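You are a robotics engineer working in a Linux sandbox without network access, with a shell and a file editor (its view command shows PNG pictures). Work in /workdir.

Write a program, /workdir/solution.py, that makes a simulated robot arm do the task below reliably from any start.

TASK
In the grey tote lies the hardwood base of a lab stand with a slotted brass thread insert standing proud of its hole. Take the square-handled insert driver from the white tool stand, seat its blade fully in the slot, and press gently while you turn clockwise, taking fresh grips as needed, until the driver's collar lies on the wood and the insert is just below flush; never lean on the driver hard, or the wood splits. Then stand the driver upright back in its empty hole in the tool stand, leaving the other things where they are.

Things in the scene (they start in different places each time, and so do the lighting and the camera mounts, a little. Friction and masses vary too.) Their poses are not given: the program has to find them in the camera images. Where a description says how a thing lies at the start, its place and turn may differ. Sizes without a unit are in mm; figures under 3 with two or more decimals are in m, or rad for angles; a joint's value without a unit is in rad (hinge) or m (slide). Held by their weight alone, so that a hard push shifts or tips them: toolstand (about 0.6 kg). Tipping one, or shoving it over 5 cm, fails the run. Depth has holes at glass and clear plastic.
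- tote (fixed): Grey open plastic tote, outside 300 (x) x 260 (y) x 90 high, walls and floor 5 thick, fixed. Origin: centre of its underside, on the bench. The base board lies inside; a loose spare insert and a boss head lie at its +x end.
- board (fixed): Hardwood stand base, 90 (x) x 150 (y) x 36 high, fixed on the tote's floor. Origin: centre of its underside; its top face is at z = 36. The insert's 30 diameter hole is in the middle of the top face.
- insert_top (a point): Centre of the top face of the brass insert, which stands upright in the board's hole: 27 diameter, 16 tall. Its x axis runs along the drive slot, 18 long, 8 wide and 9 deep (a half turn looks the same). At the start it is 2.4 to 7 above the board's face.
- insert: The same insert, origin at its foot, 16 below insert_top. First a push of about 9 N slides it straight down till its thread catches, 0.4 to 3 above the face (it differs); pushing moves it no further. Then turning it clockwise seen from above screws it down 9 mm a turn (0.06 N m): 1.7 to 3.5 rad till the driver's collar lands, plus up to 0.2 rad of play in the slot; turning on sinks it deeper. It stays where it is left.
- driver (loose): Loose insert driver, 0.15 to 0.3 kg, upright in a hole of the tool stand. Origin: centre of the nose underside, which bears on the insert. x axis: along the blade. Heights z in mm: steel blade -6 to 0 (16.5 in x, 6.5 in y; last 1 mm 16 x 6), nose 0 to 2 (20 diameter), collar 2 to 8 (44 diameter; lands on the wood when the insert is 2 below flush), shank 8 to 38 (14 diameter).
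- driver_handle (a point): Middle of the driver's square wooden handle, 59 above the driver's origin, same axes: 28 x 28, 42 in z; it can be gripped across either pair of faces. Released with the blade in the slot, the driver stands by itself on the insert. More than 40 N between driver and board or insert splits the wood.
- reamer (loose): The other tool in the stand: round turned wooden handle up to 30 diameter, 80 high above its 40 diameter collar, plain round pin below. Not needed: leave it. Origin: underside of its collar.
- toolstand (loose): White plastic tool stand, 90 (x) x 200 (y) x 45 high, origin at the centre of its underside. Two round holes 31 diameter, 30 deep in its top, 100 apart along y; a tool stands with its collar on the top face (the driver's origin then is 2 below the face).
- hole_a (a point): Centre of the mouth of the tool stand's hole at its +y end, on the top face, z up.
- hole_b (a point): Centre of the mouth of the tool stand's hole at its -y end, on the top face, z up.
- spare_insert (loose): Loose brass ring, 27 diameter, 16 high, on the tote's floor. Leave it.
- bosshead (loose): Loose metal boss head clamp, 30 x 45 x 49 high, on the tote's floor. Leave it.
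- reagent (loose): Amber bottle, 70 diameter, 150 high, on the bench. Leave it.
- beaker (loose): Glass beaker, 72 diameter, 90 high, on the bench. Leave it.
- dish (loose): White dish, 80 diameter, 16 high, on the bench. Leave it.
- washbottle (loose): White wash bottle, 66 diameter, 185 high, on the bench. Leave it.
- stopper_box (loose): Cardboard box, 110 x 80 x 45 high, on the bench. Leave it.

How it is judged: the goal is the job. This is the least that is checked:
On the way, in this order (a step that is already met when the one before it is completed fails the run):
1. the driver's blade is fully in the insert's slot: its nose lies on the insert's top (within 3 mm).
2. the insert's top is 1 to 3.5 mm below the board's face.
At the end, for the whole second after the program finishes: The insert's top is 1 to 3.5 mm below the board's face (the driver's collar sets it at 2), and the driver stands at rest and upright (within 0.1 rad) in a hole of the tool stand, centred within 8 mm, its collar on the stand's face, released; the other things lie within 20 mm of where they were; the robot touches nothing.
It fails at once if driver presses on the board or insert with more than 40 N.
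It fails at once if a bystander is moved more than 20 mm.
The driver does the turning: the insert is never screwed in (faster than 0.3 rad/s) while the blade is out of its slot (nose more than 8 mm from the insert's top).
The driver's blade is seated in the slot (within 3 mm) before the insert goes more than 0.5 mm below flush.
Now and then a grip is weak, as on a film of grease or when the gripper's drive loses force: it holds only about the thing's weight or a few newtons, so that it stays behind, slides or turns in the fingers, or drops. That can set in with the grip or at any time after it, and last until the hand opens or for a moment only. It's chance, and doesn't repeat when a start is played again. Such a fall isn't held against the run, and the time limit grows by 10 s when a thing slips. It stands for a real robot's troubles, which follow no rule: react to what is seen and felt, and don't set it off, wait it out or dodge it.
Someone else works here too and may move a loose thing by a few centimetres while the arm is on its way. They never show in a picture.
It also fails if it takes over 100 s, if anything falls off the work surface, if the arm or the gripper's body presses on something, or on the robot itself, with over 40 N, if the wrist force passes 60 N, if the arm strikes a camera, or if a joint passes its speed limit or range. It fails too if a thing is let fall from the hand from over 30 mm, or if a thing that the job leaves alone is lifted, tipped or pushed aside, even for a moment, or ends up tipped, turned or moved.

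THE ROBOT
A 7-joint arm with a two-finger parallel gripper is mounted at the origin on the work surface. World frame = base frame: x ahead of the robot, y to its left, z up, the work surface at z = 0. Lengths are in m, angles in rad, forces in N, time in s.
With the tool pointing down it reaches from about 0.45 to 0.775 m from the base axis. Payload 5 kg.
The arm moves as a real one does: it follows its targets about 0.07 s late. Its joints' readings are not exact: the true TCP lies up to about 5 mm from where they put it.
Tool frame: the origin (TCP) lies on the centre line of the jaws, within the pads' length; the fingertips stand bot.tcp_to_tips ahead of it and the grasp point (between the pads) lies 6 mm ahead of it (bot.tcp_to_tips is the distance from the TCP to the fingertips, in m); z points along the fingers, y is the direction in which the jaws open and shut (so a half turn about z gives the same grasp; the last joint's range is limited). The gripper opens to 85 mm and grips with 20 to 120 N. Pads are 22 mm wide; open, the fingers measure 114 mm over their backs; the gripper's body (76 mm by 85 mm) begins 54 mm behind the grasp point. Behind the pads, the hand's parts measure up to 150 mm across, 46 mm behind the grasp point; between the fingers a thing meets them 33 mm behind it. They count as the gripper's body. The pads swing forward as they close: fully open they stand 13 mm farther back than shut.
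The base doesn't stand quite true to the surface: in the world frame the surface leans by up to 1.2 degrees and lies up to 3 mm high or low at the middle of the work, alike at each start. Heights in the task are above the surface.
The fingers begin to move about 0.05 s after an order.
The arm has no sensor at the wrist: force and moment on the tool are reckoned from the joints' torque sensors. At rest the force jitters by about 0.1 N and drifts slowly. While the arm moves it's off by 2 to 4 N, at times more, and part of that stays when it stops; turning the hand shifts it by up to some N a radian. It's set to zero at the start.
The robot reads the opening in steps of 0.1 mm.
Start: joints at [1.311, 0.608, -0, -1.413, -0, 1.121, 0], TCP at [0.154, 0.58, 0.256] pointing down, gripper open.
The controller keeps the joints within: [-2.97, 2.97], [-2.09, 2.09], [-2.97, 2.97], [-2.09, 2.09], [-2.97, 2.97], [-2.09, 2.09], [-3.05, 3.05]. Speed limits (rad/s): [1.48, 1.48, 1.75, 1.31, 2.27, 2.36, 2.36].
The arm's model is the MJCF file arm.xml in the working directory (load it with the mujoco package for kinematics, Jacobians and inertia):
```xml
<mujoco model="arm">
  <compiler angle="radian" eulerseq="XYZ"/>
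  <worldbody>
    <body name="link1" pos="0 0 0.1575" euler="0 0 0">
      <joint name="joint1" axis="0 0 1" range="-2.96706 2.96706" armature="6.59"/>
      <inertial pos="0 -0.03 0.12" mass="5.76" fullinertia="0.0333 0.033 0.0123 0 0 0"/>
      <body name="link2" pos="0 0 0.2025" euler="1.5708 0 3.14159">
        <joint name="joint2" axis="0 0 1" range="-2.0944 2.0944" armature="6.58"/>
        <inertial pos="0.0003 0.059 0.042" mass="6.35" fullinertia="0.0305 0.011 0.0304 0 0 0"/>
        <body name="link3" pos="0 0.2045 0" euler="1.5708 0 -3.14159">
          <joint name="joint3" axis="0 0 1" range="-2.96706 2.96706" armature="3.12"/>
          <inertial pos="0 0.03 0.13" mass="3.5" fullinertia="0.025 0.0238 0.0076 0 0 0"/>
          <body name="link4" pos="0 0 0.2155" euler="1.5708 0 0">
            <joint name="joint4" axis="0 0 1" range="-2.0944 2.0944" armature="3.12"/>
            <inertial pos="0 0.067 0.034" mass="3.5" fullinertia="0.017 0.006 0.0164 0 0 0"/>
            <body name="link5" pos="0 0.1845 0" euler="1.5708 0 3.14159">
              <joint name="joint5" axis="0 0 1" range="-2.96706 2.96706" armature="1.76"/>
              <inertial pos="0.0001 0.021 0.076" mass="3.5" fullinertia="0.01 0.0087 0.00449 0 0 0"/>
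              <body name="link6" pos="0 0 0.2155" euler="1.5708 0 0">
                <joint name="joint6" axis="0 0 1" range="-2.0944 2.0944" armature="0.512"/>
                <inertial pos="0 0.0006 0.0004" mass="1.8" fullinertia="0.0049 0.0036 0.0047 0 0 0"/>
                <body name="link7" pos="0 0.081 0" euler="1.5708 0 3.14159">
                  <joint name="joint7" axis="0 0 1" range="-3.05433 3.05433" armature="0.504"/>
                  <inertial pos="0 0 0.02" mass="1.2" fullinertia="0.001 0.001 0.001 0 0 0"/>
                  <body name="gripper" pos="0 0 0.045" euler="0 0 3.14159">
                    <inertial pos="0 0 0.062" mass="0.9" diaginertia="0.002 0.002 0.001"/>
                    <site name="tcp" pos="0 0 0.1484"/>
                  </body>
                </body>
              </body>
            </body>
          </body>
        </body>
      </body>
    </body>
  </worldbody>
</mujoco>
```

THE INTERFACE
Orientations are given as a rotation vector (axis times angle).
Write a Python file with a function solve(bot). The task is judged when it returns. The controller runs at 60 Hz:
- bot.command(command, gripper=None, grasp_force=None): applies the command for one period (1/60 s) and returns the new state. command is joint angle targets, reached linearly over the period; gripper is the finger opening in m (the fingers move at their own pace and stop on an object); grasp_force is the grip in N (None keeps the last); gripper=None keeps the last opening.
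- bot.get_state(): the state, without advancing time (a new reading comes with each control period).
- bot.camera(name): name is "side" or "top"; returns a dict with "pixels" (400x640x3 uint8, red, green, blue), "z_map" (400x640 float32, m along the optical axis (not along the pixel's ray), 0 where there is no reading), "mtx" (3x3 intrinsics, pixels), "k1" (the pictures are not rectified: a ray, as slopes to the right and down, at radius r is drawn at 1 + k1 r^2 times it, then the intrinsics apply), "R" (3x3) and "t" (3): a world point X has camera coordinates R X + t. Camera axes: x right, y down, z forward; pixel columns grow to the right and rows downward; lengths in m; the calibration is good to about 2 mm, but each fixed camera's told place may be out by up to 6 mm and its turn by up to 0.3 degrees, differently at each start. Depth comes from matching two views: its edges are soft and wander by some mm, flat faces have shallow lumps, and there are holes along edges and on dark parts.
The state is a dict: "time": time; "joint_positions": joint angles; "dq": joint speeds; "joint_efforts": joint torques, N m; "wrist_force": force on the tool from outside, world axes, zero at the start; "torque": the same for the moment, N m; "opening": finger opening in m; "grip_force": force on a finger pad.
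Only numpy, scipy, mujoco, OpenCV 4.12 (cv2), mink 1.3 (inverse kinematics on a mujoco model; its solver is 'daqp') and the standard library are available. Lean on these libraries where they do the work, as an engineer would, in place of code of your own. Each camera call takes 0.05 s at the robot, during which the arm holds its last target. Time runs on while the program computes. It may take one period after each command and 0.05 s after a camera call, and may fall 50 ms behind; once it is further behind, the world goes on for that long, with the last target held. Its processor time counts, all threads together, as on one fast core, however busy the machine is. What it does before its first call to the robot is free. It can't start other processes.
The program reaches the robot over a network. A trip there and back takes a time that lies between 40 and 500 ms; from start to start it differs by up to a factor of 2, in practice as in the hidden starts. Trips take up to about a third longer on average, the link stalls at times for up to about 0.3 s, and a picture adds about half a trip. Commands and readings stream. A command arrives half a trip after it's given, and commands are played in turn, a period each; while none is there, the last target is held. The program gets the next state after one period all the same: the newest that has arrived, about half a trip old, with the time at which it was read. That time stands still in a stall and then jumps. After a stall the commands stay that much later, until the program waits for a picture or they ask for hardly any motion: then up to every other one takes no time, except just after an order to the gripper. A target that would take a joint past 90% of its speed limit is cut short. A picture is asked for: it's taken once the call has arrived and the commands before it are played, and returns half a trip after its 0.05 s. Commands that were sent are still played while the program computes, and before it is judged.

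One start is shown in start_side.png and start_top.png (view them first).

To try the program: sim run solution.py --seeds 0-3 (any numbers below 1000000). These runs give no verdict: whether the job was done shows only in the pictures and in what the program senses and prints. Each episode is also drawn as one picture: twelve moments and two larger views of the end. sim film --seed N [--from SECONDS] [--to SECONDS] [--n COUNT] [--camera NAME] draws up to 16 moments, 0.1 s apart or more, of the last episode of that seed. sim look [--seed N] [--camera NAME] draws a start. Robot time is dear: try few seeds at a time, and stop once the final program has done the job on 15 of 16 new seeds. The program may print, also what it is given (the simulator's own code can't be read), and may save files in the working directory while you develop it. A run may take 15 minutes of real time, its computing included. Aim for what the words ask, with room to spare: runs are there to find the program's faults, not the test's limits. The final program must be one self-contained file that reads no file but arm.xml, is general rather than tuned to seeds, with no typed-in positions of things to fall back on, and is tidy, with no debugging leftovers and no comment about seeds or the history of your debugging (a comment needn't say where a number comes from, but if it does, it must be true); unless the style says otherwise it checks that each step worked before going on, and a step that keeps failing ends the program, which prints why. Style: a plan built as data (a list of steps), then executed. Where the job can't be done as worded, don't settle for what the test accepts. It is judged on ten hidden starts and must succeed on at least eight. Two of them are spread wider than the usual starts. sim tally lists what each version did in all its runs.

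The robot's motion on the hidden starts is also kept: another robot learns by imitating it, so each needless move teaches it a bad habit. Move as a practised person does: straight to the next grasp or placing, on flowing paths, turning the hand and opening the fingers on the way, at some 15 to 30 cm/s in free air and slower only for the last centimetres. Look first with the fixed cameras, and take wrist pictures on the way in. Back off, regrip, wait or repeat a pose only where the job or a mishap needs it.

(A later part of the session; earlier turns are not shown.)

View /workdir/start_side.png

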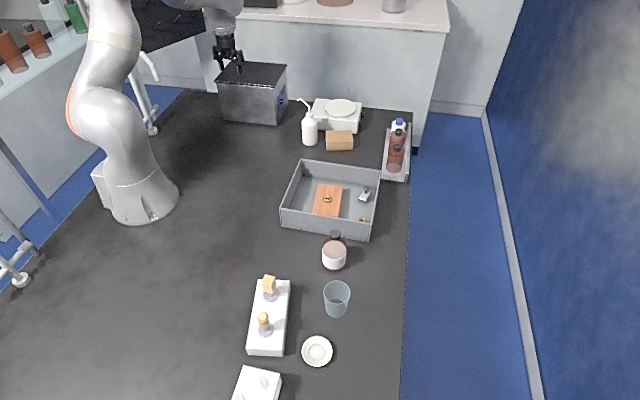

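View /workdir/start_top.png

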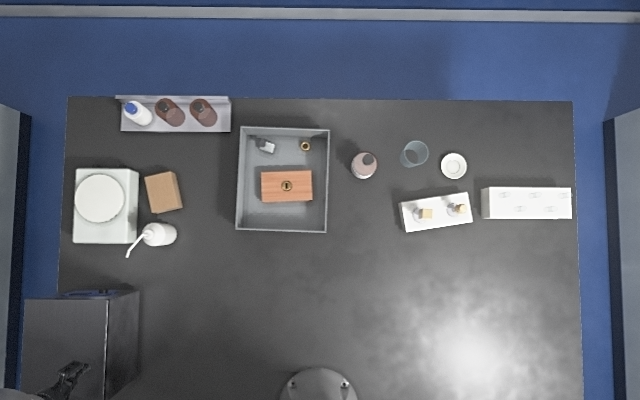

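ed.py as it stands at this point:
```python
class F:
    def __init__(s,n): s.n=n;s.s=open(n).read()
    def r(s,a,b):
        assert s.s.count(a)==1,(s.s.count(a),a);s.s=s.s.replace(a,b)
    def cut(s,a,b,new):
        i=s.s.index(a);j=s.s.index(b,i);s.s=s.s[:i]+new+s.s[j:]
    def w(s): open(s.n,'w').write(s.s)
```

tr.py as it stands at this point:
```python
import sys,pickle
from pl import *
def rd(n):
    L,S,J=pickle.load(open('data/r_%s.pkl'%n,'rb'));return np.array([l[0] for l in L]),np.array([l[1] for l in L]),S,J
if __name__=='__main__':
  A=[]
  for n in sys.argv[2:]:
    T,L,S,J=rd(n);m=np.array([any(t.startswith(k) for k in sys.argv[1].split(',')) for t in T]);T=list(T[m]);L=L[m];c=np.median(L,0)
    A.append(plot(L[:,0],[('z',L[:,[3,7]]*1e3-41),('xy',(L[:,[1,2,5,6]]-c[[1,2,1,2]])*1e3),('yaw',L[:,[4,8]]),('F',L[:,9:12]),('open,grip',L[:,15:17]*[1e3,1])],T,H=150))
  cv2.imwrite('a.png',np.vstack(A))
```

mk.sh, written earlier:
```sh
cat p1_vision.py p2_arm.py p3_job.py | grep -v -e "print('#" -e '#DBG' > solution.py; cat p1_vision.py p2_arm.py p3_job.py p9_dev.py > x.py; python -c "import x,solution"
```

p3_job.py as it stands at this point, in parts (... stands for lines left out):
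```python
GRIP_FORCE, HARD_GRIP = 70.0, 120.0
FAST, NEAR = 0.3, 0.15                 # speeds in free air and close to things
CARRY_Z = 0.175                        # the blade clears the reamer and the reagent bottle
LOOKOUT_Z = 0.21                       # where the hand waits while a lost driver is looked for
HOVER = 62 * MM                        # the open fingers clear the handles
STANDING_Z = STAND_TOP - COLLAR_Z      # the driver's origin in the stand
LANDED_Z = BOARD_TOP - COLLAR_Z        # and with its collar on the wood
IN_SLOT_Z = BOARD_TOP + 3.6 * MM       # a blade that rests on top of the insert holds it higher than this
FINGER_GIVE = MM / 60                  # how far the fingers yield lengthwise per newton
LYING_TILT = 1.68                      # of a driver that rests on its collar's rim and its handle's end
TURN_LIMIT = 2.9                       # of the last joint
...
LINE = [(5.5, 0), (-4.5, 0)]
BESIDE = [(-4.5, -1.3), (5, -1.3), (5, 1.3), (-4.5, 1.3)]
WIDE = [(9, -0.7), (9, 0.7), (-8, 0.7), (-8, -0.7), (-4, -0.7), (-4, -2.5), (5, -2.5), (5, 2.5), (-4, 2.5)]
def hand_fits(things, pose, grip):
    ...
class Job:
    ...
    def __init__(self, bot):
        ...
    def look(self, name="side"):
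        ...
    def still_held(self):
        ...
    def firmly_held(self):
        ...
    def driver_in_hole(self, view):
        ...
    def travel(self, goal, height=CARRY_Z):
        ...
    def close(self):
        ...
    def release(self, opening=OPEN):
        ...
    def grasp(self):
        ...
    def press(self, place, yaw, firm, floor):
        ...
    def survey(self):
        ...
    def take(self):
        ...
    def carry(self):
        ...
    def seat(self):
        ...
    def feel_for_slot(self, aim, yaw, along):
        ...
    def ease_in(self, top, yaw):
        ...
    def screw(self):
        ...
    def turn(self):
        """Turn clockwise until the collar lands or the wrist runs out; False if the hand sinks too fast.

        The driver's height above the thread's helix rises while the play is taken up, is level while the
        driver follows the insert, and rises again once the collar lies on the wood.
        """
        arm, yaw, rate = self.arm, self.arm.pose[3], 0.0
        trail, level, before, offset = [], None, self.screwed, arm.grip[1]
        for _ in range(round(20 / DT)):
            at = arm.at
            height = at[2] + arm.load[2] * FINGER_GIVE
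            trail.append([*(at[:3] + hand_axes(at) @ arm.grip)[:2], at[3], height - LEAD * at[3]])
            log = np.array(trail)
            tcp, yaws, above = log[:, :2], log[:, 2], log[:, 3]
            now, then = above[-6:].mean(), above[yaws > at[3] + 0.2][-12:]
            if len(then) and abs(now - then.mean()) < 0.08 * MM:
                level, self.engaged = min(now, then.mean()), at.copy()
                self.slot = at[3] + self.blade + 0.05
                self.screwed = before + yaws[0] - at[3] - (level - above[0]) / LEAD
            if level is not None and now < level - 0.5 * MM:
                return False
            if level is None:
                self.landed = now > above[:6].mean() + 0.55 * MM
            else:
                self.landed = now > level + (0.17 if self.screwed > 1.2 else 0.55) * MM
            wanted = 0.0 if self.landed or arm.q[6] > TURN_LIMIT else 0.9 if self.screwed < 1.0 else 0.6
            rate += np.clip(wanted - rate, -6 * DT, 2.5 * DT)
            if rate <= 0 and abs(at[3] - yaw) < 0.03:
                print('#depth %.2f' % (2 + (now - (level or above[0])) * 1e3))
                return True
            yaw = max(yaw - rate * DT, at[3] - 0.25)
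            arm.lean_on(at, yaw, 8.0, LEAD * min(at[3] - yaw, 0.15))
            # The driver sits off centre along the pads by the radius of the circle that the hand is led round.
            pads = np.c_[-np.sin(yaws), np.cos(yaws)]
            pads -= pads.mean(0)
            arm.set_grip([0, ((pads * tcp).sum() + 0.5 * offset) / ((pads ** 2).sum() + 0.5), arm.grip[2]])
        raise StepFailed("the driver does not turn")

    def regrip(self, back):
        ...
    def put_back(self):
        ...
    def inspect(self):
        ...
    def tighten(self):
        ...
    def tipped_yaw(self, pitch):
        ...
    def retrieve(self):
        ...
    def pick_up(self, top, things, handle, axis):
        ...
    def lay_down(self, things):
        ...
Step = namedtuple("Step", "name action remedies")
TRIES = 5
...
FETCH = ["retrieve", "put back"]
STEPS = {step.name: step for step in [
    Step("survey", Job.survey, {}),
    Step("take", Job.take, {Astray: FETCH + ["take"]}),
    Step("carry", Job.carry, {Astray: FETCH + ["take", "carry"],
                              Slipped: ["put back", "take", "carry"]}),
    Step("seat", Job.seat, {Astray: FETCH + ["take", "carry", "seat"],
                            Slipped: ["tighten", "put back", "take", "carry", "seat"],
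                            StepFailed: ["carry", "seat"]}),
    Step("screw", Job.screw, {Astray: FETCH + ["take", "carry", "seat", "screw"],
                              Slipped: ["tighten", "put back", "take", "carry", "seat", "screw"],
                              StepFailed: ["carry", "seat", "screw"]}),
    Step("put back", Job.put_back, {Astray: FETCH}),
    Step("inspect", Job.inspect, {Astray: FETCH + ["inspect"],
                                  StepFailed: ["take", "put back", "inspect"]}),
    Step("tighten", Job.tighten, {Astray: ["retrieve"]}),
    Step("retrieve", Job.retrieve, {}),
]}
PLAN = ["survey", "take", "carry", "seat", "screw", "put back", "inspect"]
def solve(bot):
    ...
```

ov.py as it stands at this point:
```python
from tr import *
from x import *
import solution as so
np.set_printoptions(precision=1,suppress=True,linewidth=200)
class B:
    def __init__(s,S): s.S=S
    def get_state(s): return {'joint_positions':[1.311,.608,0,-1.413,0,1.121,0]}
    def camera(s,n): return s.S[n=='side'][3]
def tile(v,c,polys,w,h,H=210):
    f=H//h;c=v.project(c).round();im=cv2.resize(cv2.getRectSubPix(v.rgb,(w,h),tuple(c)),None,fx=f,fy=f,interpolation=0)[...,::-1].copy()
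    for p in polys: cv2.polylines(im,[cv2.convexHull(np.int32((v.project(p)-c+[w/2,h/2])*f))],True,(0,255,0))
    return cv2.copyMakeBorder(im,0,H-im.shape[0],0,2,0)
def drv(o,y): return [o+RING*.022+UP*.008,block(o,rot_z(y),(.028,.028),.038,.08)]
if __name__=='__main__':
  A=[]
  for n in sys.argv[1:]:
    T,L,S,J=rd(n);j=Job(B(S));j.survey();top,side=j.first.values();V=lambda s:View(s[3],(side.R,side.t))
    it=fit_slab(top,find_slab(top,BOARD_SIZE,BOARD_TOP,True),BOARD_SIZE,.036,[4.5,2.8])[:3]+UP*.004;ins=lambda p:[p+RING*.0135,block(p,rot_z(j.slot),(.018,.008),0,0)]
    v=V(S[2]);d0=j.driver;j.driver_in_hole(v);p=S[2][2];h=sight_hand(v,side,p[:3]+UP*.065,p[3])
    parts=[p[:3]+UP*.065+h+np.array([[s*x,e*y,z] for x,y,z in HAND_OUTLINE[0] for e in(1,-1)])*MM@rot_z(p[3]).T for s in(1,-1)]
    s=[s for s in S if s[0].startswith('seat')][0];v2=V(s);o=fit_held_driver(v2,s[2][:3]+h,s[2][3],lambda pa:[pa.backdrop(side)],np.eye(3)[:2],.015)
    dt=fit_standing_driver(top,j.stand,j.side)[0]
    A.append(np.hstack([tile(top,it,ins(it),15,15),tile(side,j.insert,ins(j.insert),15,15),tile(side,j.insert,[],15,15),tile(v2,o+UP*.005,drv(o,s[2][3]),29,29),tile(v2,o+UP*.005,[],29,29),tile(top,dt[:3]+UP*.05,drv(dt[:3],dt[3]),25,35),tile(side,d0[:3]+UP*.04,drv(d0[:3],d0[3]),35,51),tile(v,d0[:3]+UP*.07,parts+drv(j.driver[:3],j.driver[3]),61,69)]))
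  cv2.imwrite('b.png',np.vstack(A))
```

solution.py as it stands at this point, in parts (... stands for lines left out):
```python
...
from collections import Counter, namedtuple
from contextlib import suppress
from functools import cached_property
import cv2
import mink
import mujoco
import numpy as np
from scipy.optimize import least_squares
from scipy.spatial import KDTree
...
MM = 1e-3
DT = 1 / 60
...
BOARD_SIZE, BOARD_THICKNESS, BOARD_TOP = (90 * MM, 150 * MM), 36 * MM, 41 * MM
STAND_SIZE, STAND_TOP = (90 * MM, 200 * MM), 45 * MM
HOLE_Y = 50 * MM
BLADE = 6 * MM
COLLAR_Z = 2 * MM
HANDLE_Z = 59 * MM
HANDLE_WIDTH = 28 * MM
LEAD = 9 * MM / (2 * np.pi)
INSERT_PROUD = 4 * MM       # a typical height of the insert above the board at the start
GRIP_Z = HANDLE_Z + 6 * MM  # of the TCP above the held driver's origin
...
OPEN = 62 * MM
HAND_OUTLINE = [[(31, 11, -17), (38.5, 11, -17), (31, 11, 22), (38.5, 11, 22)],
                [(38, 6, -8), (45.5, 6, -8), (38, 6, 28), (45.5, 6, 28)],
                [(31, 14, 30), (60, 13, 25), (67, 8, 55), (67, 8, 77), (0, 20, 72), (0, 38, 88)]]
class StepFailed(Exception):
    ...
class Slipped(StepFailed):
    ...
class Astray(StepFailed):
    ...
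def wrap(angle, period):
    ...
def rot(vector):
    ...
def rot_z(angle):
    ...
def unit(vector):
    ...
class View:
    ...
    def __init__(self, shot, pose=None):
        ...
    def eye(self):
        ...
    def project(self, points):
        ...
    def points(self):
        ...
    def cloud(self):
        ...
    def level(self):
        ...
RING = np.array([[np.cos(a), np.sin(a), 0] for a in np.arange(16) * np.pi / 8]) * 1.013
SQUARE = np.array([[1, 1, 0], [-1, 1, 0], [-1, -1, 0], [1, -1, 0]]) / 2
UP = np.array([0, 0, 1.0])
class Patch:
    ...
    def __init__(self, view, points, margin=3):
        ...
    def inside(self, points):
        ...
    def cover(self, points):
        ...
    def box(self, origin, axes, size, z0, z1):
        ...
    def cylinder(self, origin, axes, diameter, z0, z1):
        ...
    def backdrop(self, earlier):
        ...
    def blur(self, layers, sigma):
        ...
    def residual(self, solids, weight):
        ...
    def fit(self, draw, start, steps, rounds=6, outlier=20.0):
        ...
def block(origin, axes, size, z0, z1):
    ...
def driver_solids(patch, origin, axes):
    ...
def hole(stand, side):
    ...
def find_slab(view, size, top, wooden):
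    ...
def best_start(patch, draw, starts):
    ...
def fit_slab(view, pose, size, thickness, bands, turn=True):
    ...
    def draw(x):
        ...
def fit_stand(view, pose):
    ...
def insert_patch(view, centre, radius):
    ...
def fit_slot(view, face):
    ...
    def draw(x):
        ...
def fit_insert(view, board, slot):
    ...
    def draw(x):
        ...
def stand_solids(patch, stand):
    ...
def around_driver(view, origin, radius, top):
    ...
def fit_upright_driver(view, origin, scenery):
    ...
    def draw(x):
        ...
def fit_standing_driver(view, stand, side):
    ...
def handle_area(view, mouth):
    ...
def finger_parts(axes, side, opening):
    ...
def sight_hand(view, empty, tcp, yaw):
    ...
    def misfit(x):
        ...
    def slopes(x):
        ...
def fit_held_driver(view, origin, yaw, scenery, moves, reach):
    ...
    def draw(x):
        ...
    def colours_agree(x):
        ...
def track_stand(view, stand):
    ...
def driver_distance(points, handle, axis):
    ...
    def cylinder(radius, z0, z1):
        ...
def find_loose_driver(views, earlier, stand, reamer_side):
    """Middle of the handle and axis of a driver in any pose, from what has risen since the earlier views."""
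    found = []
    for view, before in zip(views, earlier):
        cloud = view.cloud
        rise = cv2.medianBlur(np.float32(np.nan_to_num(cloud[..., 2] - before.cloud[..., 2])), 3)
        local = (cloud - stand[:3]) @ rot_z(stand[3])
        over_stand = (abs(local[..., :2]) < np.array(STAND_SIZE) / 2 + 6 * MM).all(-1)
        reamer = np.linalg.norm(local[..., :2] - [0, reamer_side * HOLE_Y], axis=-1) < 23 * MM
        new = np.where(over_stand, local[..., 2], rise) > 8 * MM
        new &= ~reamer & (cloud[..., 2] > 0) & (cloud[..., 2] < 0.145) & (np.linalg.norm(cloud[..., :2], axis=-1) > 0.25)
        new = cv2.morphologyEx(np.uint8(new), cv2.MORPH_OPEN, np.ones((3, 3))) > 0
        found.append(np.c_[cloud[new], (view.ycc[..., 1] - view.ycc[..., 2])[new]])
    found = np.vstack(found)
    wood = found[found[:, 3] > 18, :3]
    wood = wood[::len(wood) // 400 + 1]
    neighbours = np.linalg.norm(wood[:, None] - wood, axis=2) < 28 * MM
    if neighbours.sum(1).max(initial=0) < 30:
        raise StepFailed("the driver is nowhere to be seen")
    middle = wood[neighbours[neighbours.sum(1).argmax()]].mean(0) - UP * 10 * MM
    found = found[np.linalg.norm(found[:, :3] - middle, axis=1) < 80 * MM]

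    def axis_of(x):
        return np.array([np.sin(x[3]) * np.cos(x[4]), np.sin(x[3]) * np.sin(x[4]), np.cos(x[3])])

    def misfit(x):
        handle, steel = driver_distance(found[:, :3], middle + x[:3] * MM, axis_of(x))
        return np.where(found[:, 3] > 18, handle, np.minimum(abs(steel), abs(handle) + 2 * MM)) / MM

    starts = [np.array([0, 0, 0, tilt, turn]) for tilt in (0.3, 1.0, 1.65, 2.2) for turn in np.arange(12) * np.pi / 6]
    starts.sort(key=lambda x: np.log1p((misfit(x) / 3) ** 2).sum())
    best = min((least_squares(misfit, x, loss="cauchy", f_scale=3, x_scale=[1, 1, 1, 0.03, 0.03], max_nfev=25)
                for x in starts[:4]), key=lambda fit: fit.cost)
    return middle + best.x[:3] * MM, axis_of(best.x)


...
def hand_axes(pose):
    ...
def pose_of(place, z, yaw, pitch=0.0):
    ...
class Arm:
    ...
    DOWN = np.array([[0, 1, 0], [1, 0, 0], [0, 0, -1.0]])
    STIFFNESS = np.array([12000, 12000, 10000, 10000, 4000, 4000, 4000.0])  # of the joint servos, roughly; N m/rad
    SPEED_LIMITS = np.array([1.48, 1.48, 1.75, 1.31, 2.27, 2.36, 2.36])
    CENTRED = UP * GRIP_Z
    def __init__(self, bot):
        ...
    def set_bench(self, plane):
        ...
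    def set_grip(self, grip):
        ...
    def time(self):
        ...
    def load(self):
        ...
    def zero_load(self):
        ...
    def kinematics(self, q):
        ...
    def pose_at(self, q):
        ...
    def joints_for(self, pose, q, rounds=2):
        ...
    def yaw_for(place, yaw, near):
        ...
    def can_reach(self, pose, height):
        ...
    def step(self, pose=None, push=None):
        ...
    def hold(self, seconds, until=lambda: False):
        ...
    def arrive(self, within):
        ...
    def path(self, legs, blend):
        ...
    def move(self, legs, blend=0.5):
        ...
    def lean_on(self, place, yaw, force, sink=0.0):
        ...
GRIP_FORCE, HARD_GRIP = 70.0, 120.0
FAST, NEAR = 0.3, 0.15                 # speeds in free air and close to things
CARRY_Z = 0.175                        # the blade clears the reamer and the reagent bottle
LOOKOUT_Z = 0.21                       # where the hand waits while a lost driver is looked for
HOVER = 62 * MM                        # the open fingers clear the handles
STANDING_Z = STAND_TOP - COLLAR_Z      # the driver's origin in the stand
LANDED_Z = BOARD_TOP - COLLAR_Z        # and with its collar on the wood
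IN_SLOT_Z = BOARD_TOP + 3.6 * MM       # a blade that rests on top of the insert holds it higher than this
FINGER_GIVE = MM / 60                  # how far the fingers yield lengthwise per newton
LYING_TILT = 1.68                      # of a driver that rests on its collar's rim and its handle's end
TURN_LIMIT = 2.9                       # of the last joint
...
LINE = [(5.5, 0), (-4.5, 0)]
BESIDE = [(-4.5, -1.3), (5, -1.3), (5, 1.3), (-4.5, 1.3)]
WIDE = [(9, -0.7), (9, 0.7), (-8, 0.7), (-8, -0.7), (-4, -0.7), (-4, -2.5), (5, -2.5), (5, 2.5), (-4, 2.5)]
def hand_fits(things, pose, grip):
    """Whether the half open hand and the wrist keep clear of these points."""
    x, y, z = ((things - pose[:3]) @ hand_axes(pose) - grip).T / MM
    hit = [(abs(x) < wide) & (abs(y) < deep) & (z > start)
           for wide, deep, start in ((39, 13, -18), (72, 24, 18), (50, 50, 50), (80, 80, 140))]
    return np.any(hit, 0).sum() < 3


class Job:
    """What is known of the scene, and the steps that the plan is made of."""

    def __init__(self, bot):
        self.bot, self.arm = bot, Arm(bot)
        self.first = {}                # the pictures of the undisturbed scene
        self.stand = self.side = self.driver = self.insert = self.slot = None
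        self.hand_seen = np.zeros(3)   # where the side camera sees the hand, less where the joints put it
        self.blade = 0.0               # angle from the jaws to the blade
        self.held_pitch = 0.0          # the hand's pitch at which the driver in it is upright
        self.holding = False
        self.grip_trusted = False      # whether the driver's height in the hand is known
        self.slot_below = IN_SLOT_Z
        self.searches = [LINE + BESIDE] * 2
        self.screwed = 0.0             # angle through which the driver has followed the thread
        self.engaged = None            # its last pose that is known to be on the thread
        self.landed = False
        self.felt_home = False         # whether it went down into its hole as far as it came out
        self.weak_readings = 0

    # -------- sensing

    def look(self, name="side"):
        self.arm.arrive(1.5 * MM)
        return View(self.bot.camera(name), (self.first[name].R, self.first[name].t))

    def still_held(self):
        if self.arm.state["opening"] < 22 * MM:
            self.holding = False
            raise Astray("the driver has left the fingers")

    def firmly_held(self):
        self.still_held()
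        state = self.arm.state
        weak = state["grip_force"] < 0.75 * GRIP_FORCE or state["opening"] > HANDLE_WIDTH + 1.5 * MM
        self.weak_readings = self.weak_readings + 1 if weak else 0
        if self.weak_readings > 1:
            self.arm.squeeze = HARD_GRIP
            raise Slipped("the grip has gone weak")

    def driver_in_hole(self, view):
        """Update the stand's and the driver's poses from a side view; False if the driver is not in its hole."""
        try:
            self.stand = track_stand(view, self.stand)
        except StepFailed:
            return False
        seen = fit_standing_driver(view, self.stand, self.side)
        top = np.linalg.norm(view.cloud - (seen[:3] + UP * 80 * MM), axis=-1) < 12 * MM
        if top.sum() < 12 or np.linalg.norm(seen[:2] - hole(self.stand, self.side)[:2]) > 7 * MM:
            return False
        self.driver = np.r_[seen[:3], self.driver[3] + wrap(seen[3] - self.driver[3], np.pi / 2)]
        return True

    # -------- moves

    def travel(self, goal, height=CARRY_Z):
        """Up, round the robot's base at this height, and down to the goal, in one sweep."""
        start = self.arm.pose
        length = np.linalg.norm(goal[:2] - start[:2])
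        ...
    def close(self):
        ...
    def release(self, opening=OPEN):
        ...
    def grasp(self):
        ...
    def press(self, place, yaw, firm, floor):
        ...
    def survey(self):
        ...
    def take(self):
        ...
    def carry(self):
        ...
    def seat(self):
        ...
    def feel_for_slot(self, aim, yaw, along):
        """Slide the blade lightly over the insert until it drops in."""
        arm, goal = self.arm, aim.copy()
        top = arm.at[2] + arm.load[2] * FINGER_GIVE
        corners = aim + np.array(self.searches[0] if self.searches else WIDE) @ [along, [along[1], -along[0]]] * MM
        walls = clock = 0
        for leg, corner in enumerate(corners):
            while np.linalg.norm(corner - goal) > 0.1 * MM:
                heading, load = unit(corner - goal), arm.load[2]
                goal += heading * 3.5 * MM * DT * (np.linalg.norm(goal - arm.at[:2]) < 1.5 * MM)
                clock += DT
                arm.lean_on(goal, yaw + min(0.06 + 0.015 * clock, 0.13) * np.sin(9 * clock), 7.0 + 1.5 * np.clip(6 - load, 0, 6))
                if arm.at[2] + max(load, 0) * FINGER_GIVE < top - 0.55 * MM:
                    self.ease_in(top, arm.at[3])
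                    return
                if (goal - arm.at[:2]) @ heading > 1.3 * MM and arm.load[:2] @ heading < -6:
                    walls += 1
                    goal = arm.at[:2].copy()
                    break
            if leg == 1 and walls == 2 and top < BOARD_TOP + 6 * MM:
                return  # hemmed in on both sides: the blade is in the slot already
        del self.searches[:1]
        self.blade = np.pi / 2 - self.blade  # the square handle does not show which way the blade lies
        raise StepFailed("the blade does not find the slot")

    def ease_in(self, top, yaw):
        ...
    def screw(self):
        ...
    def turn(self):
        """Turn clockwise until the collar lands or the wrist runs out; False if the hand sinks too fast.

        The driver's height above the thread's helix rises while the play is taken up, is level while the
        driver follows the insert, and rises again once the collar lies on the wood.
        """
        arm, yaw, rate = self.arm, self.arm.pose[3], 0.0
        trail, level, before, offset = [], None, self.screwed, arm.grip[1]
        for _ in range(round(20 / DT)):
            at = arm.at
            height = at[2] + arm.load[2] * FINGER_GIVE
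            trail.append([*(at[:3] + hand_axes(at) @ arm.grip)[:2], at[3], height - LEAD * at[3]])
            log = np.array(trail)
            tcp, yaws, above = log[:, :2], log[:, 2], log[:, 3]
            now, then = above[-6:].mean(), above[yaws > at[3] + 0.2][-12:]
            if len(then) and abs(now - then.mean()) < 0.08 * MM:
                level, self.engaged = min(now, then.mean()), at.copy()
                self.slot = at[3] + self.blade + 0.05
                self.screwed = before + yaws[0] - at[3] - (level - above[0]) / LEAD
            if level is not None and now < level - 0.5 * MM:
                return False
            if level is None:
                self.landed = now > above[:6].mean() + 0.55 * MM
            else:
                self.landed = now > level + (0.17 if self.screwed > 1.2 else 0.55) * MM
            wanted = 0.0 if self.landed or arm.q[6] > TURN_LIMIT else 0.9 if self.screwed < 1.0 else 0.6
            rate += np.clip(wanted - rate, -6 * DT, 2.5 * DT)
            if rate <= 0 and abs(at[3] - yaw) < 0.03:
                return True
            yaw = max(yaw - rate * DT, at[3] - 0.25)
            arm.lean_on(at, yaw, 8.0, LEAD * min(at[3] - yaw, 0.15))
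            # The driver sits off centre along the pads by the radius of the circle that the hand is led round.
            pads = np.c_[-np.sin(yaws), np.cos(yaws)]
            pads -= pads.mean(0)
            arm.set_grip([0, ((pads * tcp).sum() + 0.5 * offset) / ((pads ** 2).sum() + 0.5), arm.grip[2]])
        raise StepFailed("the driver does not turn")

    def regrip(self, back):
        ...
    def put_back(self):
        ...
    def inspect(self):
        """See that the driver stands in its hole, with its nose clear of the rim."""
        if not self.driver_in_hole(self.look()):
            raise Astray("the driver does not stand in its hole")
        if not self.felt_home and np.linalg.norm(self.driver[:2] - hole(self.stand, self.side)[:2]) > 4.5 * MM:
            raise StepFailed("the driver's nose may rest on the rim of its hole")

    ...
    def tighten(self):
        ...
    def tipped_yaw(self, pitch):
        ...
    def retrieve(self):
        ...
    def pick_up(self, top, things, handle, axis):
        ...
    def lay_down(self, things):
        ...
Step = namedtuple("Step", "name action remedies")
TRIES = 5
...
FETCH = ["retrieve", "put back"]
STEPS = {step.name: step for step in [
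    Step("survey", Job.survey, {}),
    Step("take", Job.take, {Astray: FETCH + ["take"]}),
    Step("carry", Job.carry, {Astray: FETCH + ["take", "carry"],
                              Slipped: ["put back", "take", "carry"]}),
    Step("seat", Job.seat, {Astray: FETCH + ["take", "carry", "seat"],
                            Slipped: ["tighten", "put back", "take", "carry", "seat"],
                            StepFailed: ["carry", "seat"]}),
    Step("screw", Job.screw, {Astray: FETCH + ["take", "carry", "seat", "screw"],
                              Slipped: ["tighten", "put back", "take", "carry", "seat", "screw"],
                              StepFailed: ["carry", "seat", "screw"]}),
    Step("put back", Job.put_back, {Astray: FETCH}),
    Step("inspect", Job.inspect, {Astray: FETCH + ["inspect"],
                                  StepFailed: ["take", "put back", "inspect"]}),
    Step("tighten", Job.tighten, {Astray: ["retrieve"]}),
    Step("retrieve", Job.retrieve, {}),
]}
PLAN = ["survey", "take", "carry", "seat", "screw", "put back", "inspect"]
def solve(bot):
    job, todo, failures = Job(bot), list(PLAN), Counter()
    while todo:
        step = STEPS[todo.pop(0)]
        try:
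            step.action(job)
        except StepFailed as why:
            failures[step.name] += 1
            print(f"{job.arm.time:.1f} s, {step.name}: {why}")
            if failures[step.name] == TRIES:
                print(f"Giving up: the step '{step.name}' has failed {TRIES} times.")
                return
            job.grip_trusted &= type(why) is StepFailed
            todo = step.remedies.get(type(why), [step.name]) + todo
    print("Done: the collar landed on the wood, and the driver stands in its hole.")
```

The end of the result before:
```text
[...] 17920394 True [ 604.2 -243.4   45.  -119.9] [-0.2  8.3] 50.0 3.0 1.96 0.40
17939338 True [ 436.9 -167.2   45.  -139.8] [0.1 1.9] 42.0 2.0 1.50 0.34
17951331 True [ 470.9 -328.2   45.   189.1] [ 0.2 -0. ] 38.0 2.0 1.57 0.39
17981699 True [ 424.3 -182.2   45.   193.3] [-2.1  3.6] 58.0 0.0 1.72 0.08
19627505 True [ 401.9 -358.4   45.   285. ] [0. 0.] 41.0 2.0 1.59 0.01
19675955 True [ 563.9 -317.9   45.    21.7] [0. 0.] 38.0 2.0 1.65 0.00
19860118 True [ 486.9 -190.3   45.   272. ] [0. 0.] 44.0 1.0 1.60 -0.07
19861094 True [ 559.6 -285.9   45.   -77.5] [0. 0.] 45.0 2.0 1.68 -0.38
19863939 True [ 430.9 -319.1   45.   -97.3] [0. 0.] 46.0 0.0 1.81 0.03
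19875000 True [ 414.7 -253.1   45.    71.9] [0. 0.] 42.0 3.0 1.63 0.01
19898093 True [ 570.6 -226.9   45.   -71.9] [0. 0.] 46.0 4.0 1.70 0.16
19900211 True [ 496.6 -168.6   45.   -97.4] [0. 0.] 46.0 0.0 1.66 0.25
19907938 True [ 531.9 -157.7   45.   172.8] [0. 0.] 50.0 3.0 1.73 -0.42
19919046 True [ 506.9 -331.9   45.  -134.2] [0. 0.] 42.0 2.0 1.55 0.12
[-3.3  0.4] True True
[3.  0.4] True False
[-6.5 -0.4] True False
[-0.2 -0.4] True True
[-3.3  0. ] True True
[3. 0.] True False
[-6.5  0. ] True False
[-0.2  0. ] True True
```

```bash
cd /workdir; export OMP_NUM_THREADS=1 OPENBLAS_NUM_THREADS=1; python - <<'E'
from ed import F
v=F('p1_vision.py');v.r("< 0.145) & (np.linalg.norm(cloud[..., :2], axis=-1) > 0.25)","< 0.145)\n        new &= np.linalg.norm(cloud[..., :2], axis=-1) > 0.25  # not the robot's base");v.w()
j=F('p3_job.py')
j.r("                arm.lean_on(goal, yaw + min(0.06 + 0.015 * clock, 0.13) * np.sin(9 * clock),","                twist = min(0.06 + 0.015 * clock, 0.13) * np.sin(9 * clock)\n                arm.lean_on(goal, yaw + twist,")
j.r("                print('#depth %.2f' % (2 + (now - (level or above[0])) * 1e3))\n","")
j.cut("            if level is not None and now <","            wanted =",'''            rise = now - (above[:6].mean() if level is None else level)
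            if level is not None and rise < -0.5 * MM:
                return False
            self.landed = rise > (0.17 if level is not None and self.screwed > 1.2 else 0.55) * MM
            self.depth = COLLAR_Z + rise
''')
j.r("        self.landed = False\n        self.felt","        self.landed = False            # whether its collar lies on the wood\n        self.depth = None              # and how far below flush the insert is then\n        self.felt")
j.r("whether it went down into","whether the driver went down into")
j.r('''    print("Done: the collar landed on the wood, and the driver stands in its hole.")''','''    print(f"Done: the collar landed after {job.screwed:.1f} rad, the insert is {job.depth / MM:.1f} mm below flush by "
          f"feel, and the driver stands {job.off_centre() / MM:.1f} mm from the middle of its hole.")''')
j.r("np.linalg.norm(self.driver[:2] - hole(self.stand, self.side)[:2]) > 4.5","self.off_centre() > 4.5")
j.r("    # -------- moves",'''    def off_centre(self):
        return np.linalg.norm(self.driver[:2] - hole(self.stand, self.side)[:2])

    # -------- moves''')
j.w()
E
sh mk.sh; awk 'length>120' solution.py; sim run solution.py --seeds 100-107
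```

```text
seed 100: ran (31.4 s, 0.25 s of it while the program computed)
  peaks (forces smoothed over 0.04 s; joint_speed as a share of its limit): {'wrist_N': 14.41, 'joint_speed': 0.68}
  printed:
    Done: the collar landed after 2.7 rad, the insert is 2.4 mm below flush by feel, and the driver stands 1.0 mm from the middle of its hole.
seed 101: ran (47.64 s, 0.37 s of it while the program computed)
  peaks (forces smoothed over 0.04 s; joint_speed as a share of its limit): {'wrist_N': 16.66, 'joint_speed': 0.53}
  printed:
    16.8 s, seat: the driver slides in the fingers
    Done: the collar landed after 3.3 rad, the insert is 2.4 mm below flush by feel, and the driver stands 0.8 mm from the middle of its hole.
seed 102: ran (24.44 s, 0.23 s of it while the program computed)
  peaks (forces smoothed over 0.04 s; joint_speed as a share of its limit): {'wrist_N': 18.27, 'joint_speed': 0.46}
  printed:
    Done: the collar landed after 2.7 rad, the insert is 2.3 mm below flush by feel, and the driver stands 1.7 mm from the middle of its hole.
seed 103: ran (29.64 s, 0.32 s of it while the program computed)
  peaks (forces smoothed over 0.04 s; joint_speed as a share of its limit): {'wrist_N': 15.02, 'joint_speed': 0.61}
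  printed:
    Done: the collar landed after 1.5 rad, the insert is 2.3 mm below flush by feel, and the driver stands 1.1 mm from the middle of its hole.
seed 104: ran (26.12 s, 0.24 s of it while the program computed)
  peaks (forces smoothed over 0.04 s; joint_speed as a share of its limit): {'wrist_N': 15.93, 'joint_speed': 0.5}
  printed:
    Done: the collar landed after 2.7 rad, the insert is 2.4 mm below flush by feel, and the driver stands 1.3 mm from the middle of its hole.
seed 105: ran (116.88 s, 0.33 s of it while the program computed)
  peaks (forces smoothed over 0.04 s; joint_speed as a share of its limit): {'wrist_N': 16.87, 'joint_speed': 0.64}
  printed:
    7.4 s, carry: the grip has gone weak
    13.2 s, carry: the grip has gone weak
    36.2 s, seat: the blade does not find the slot
    51.1 s, seat: the blade does not find the slot
    72.9 s, seat: the blade does not find the slot
    94.0 s, seat: the blade does not find the slot
    115.3 s, seat: the blade does not find the slot
    Giving up: the step 'seat' has failed 5 times.
seed 106: ran (26.99 s, 0.26 s of it while the program computed)
  peaks (forces smoothed over 0.04 s; joint_speed as a share of its limit): {'wrist_N': 16.6, 'joint_speed': 0.58}
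  printed:
    Done: the collar landed after 3.2 rad, the insert is 2.4 mm below flush by feel, and the driver stands 0.7 mm from the middle of its hole.
seed 107: ran (29.62 s, 0.23 s of it while the program computed)
  peaks (forces smoothed over 0.04 s; joint_speed as a share of its limit): {'wrist_N': 16.95, 'joint_speed': 0.66}
  printed:
    Done: the collar landed after 2.9 rad, the insert is 2.5 mm below flush by feel, and the driver stands 0.6 mm from the middle of its hole.
seed 100 drawn, picture: /workdir/pics/film_53_100.png
seed 101 drawn, picture: /workdir/pics/film_53_101.png
seed 102 drawn, picture: /workdir/pics/film_53_102.png
seed 103 drawn, picture: /workdir/pics/film_53_103.png
seed 104 drawn, picture: /workdir/pics/film_53_104.png
seed 105 drawn, picture: /workdir/pics/film_53_105.png
seed 106 drawn, picture: /workdir/pics/film_53_106.png
seed 107 drawn, picture: /workdir/pics/film_53_107.png
8 run
```

```bash
cd /workdir; export OMP_NUM_THREADS=1 OPENBLAS_NUM_THREADS=1; sim film --seed 105 --from 6.5 --to 22 --n 16; sim run x.py --seeds 101,105 | tee out.txt; python ov.py $(grep -oP 'r_\K\d+' out.txt); python tr.py seat $(grep -oP 'r_\K\d+' out.txt)
```

View /workdir/b.png

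View /workdir/pics/film_53_105.png

```text
picture: /workdir/pics/part_2_105.png
seed 101: ran (33.68 s, 0.39 s of it while the program computed)
  peaks (forces smoothed over 0.04 s; joint_speed as a share of its limit): {'wrist_N': 16.69, 'joint_speed': 0.53}
  printed:
    #ins [-0.6  1. ]
    #take moved [-0.2 -0.6  0.  11.3] hand [-1.4  1.3  0. ]
    7.0 s, carry: the grip has gone weak
    #put moved [-0.1 -0.1  0.   0.7] corr [ -0.8  -0.4 -11. ]
    #down at 40.0
    #take moved [ -1.1   1.1   0.  -34.2] hand [-1.4  1.1  0. ]
    #seat corr [3.9 4.2] yaw 0.72
    #rest 3.4
    #seated 3.4 along/across [-0.3  0.1] t 19.7583
    #screwed 3.28 z -1.2 [ 0.  -2.1 65. ]
    #put moved [ 0.3 -0.1  0.   1.7] corr [-2.8 -0.8  0. ]
    #down at 43.3
    #final [ 0.5 -0.5 -2. ]
    Done: the collar landed after 3.3 rad, the insert is 2.4 mm below flush by feel, and the driver stands 0.7 mm from the middle of its hole.
    data/r_20346047.pkl
seed 105: stopped at 100.01 s: out of time (100.01 s, 0.24 s of it while the program computed)
  peaks (forces smoothed over 0.04 s; joint_speed as a share of its limit): {'wrist_N': 16.92, 'joint_speed': 0.64}
  printed:
    #ins [-0.5 -0.2]
    #take moved [-0.   0.1  0.   1.9] hand [-1.  4.  0.]
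    #seat corr [-0.4  3.1] yaw 0.06
    #rest 6.3
    25.1 s, seat: the blade does not find the slot
    #seat corr [0.7 1.4] yaw -1.51
    #rest 6.7
    40.1 s, seat: the blade does not find the slot
    #seat corr [-0.5  2.9] yaw 0.06
    #rest 6.1
    61.0 s, seat: the blade does not find the slot
    #seat corr [0.8 0.9] yaw -1.51
    #rest 6.7
    81.7 s, seat: the blade does not find the slot
    #seat corr [-0.5  2.9] yaw 0.06
    #rest 6.1
    data/r_20412930.pkl
seed 101 drawn, picture: /workdir/pics/film_55_101.png
seed 105 drawn, picture: /workdir/pics/film_55_105.png
2 run
#ins [-0.6  1. ]
Traceback (most recent call last):
  File "/workdir/ov.py", line 23, in <module>
    A.append(np.hstack([tile(top,it,ins(it),15,15),tile(side,j.insert,ins(j.insert),15,15),tile(side,j.insert,[],15,15),tile(v2,o+UP*.005,drv(o,s[2][3]),29,29),tile(v2,o+UP*.005,[],29,29),tile(top,dt[:3]+UP*.05,drv(dt[:3],dt[3]),25,35),tile(side,d0[:3]+UP*.04,drv(d0[:3],d0[3]),35,51),tile(v,d0[:3]+UP*.07,parts+drv(j.driver[:3],j.driver[3]),61,69)]))
                                                                                                                                                                                                     ~~^^^^
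IndexError: invalid index to scalar variable.
```

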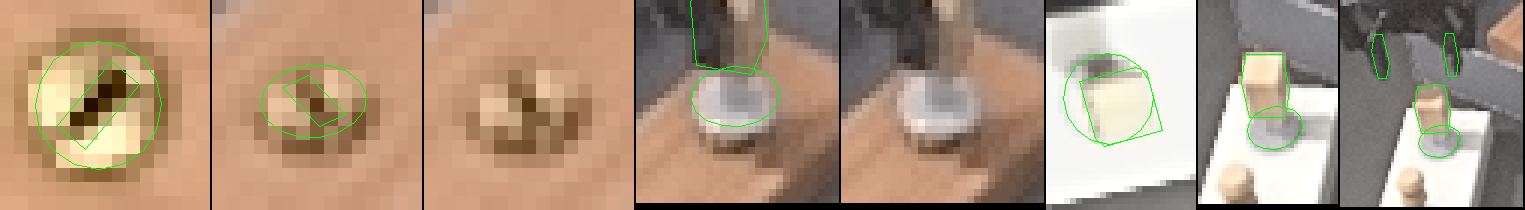

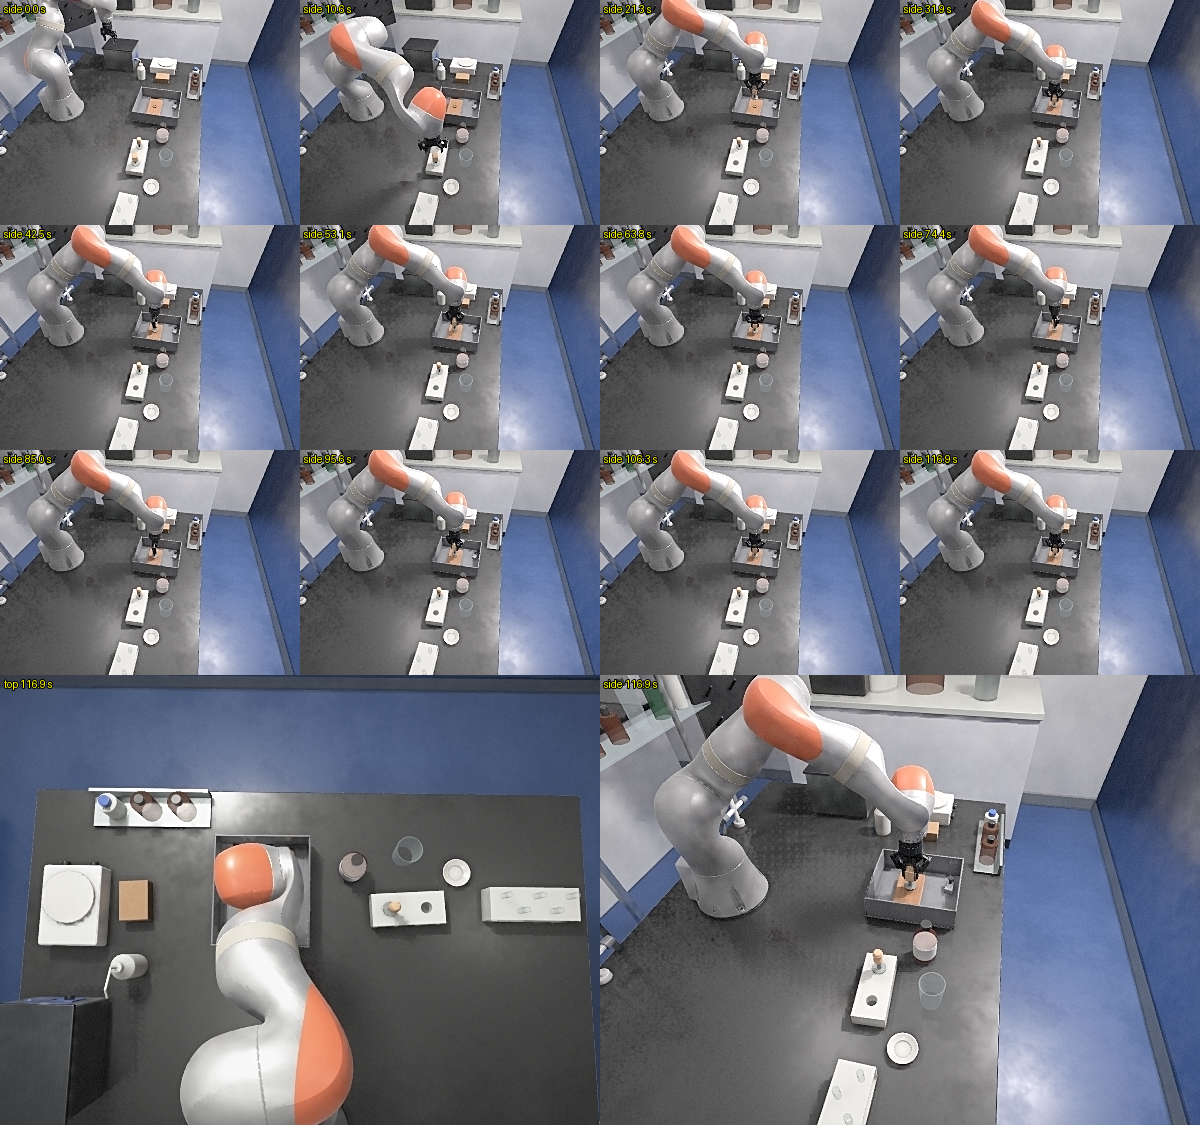

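```bash
cd /workdir; export OMP_NUM_THREADS=1 OPENBLAS_NUM_THREADS=1; sed -i 's/j.stand,j.side)\[0\]/j.stand,j.side)/' ov.py; python ov.py 20346047 20412930; python tr.py seat 20412930
```

View /workdir/b.png

View /workdir/a.png

```text
#ins [-0.6  1. ]
#ins [-0.5 -0.2]
```

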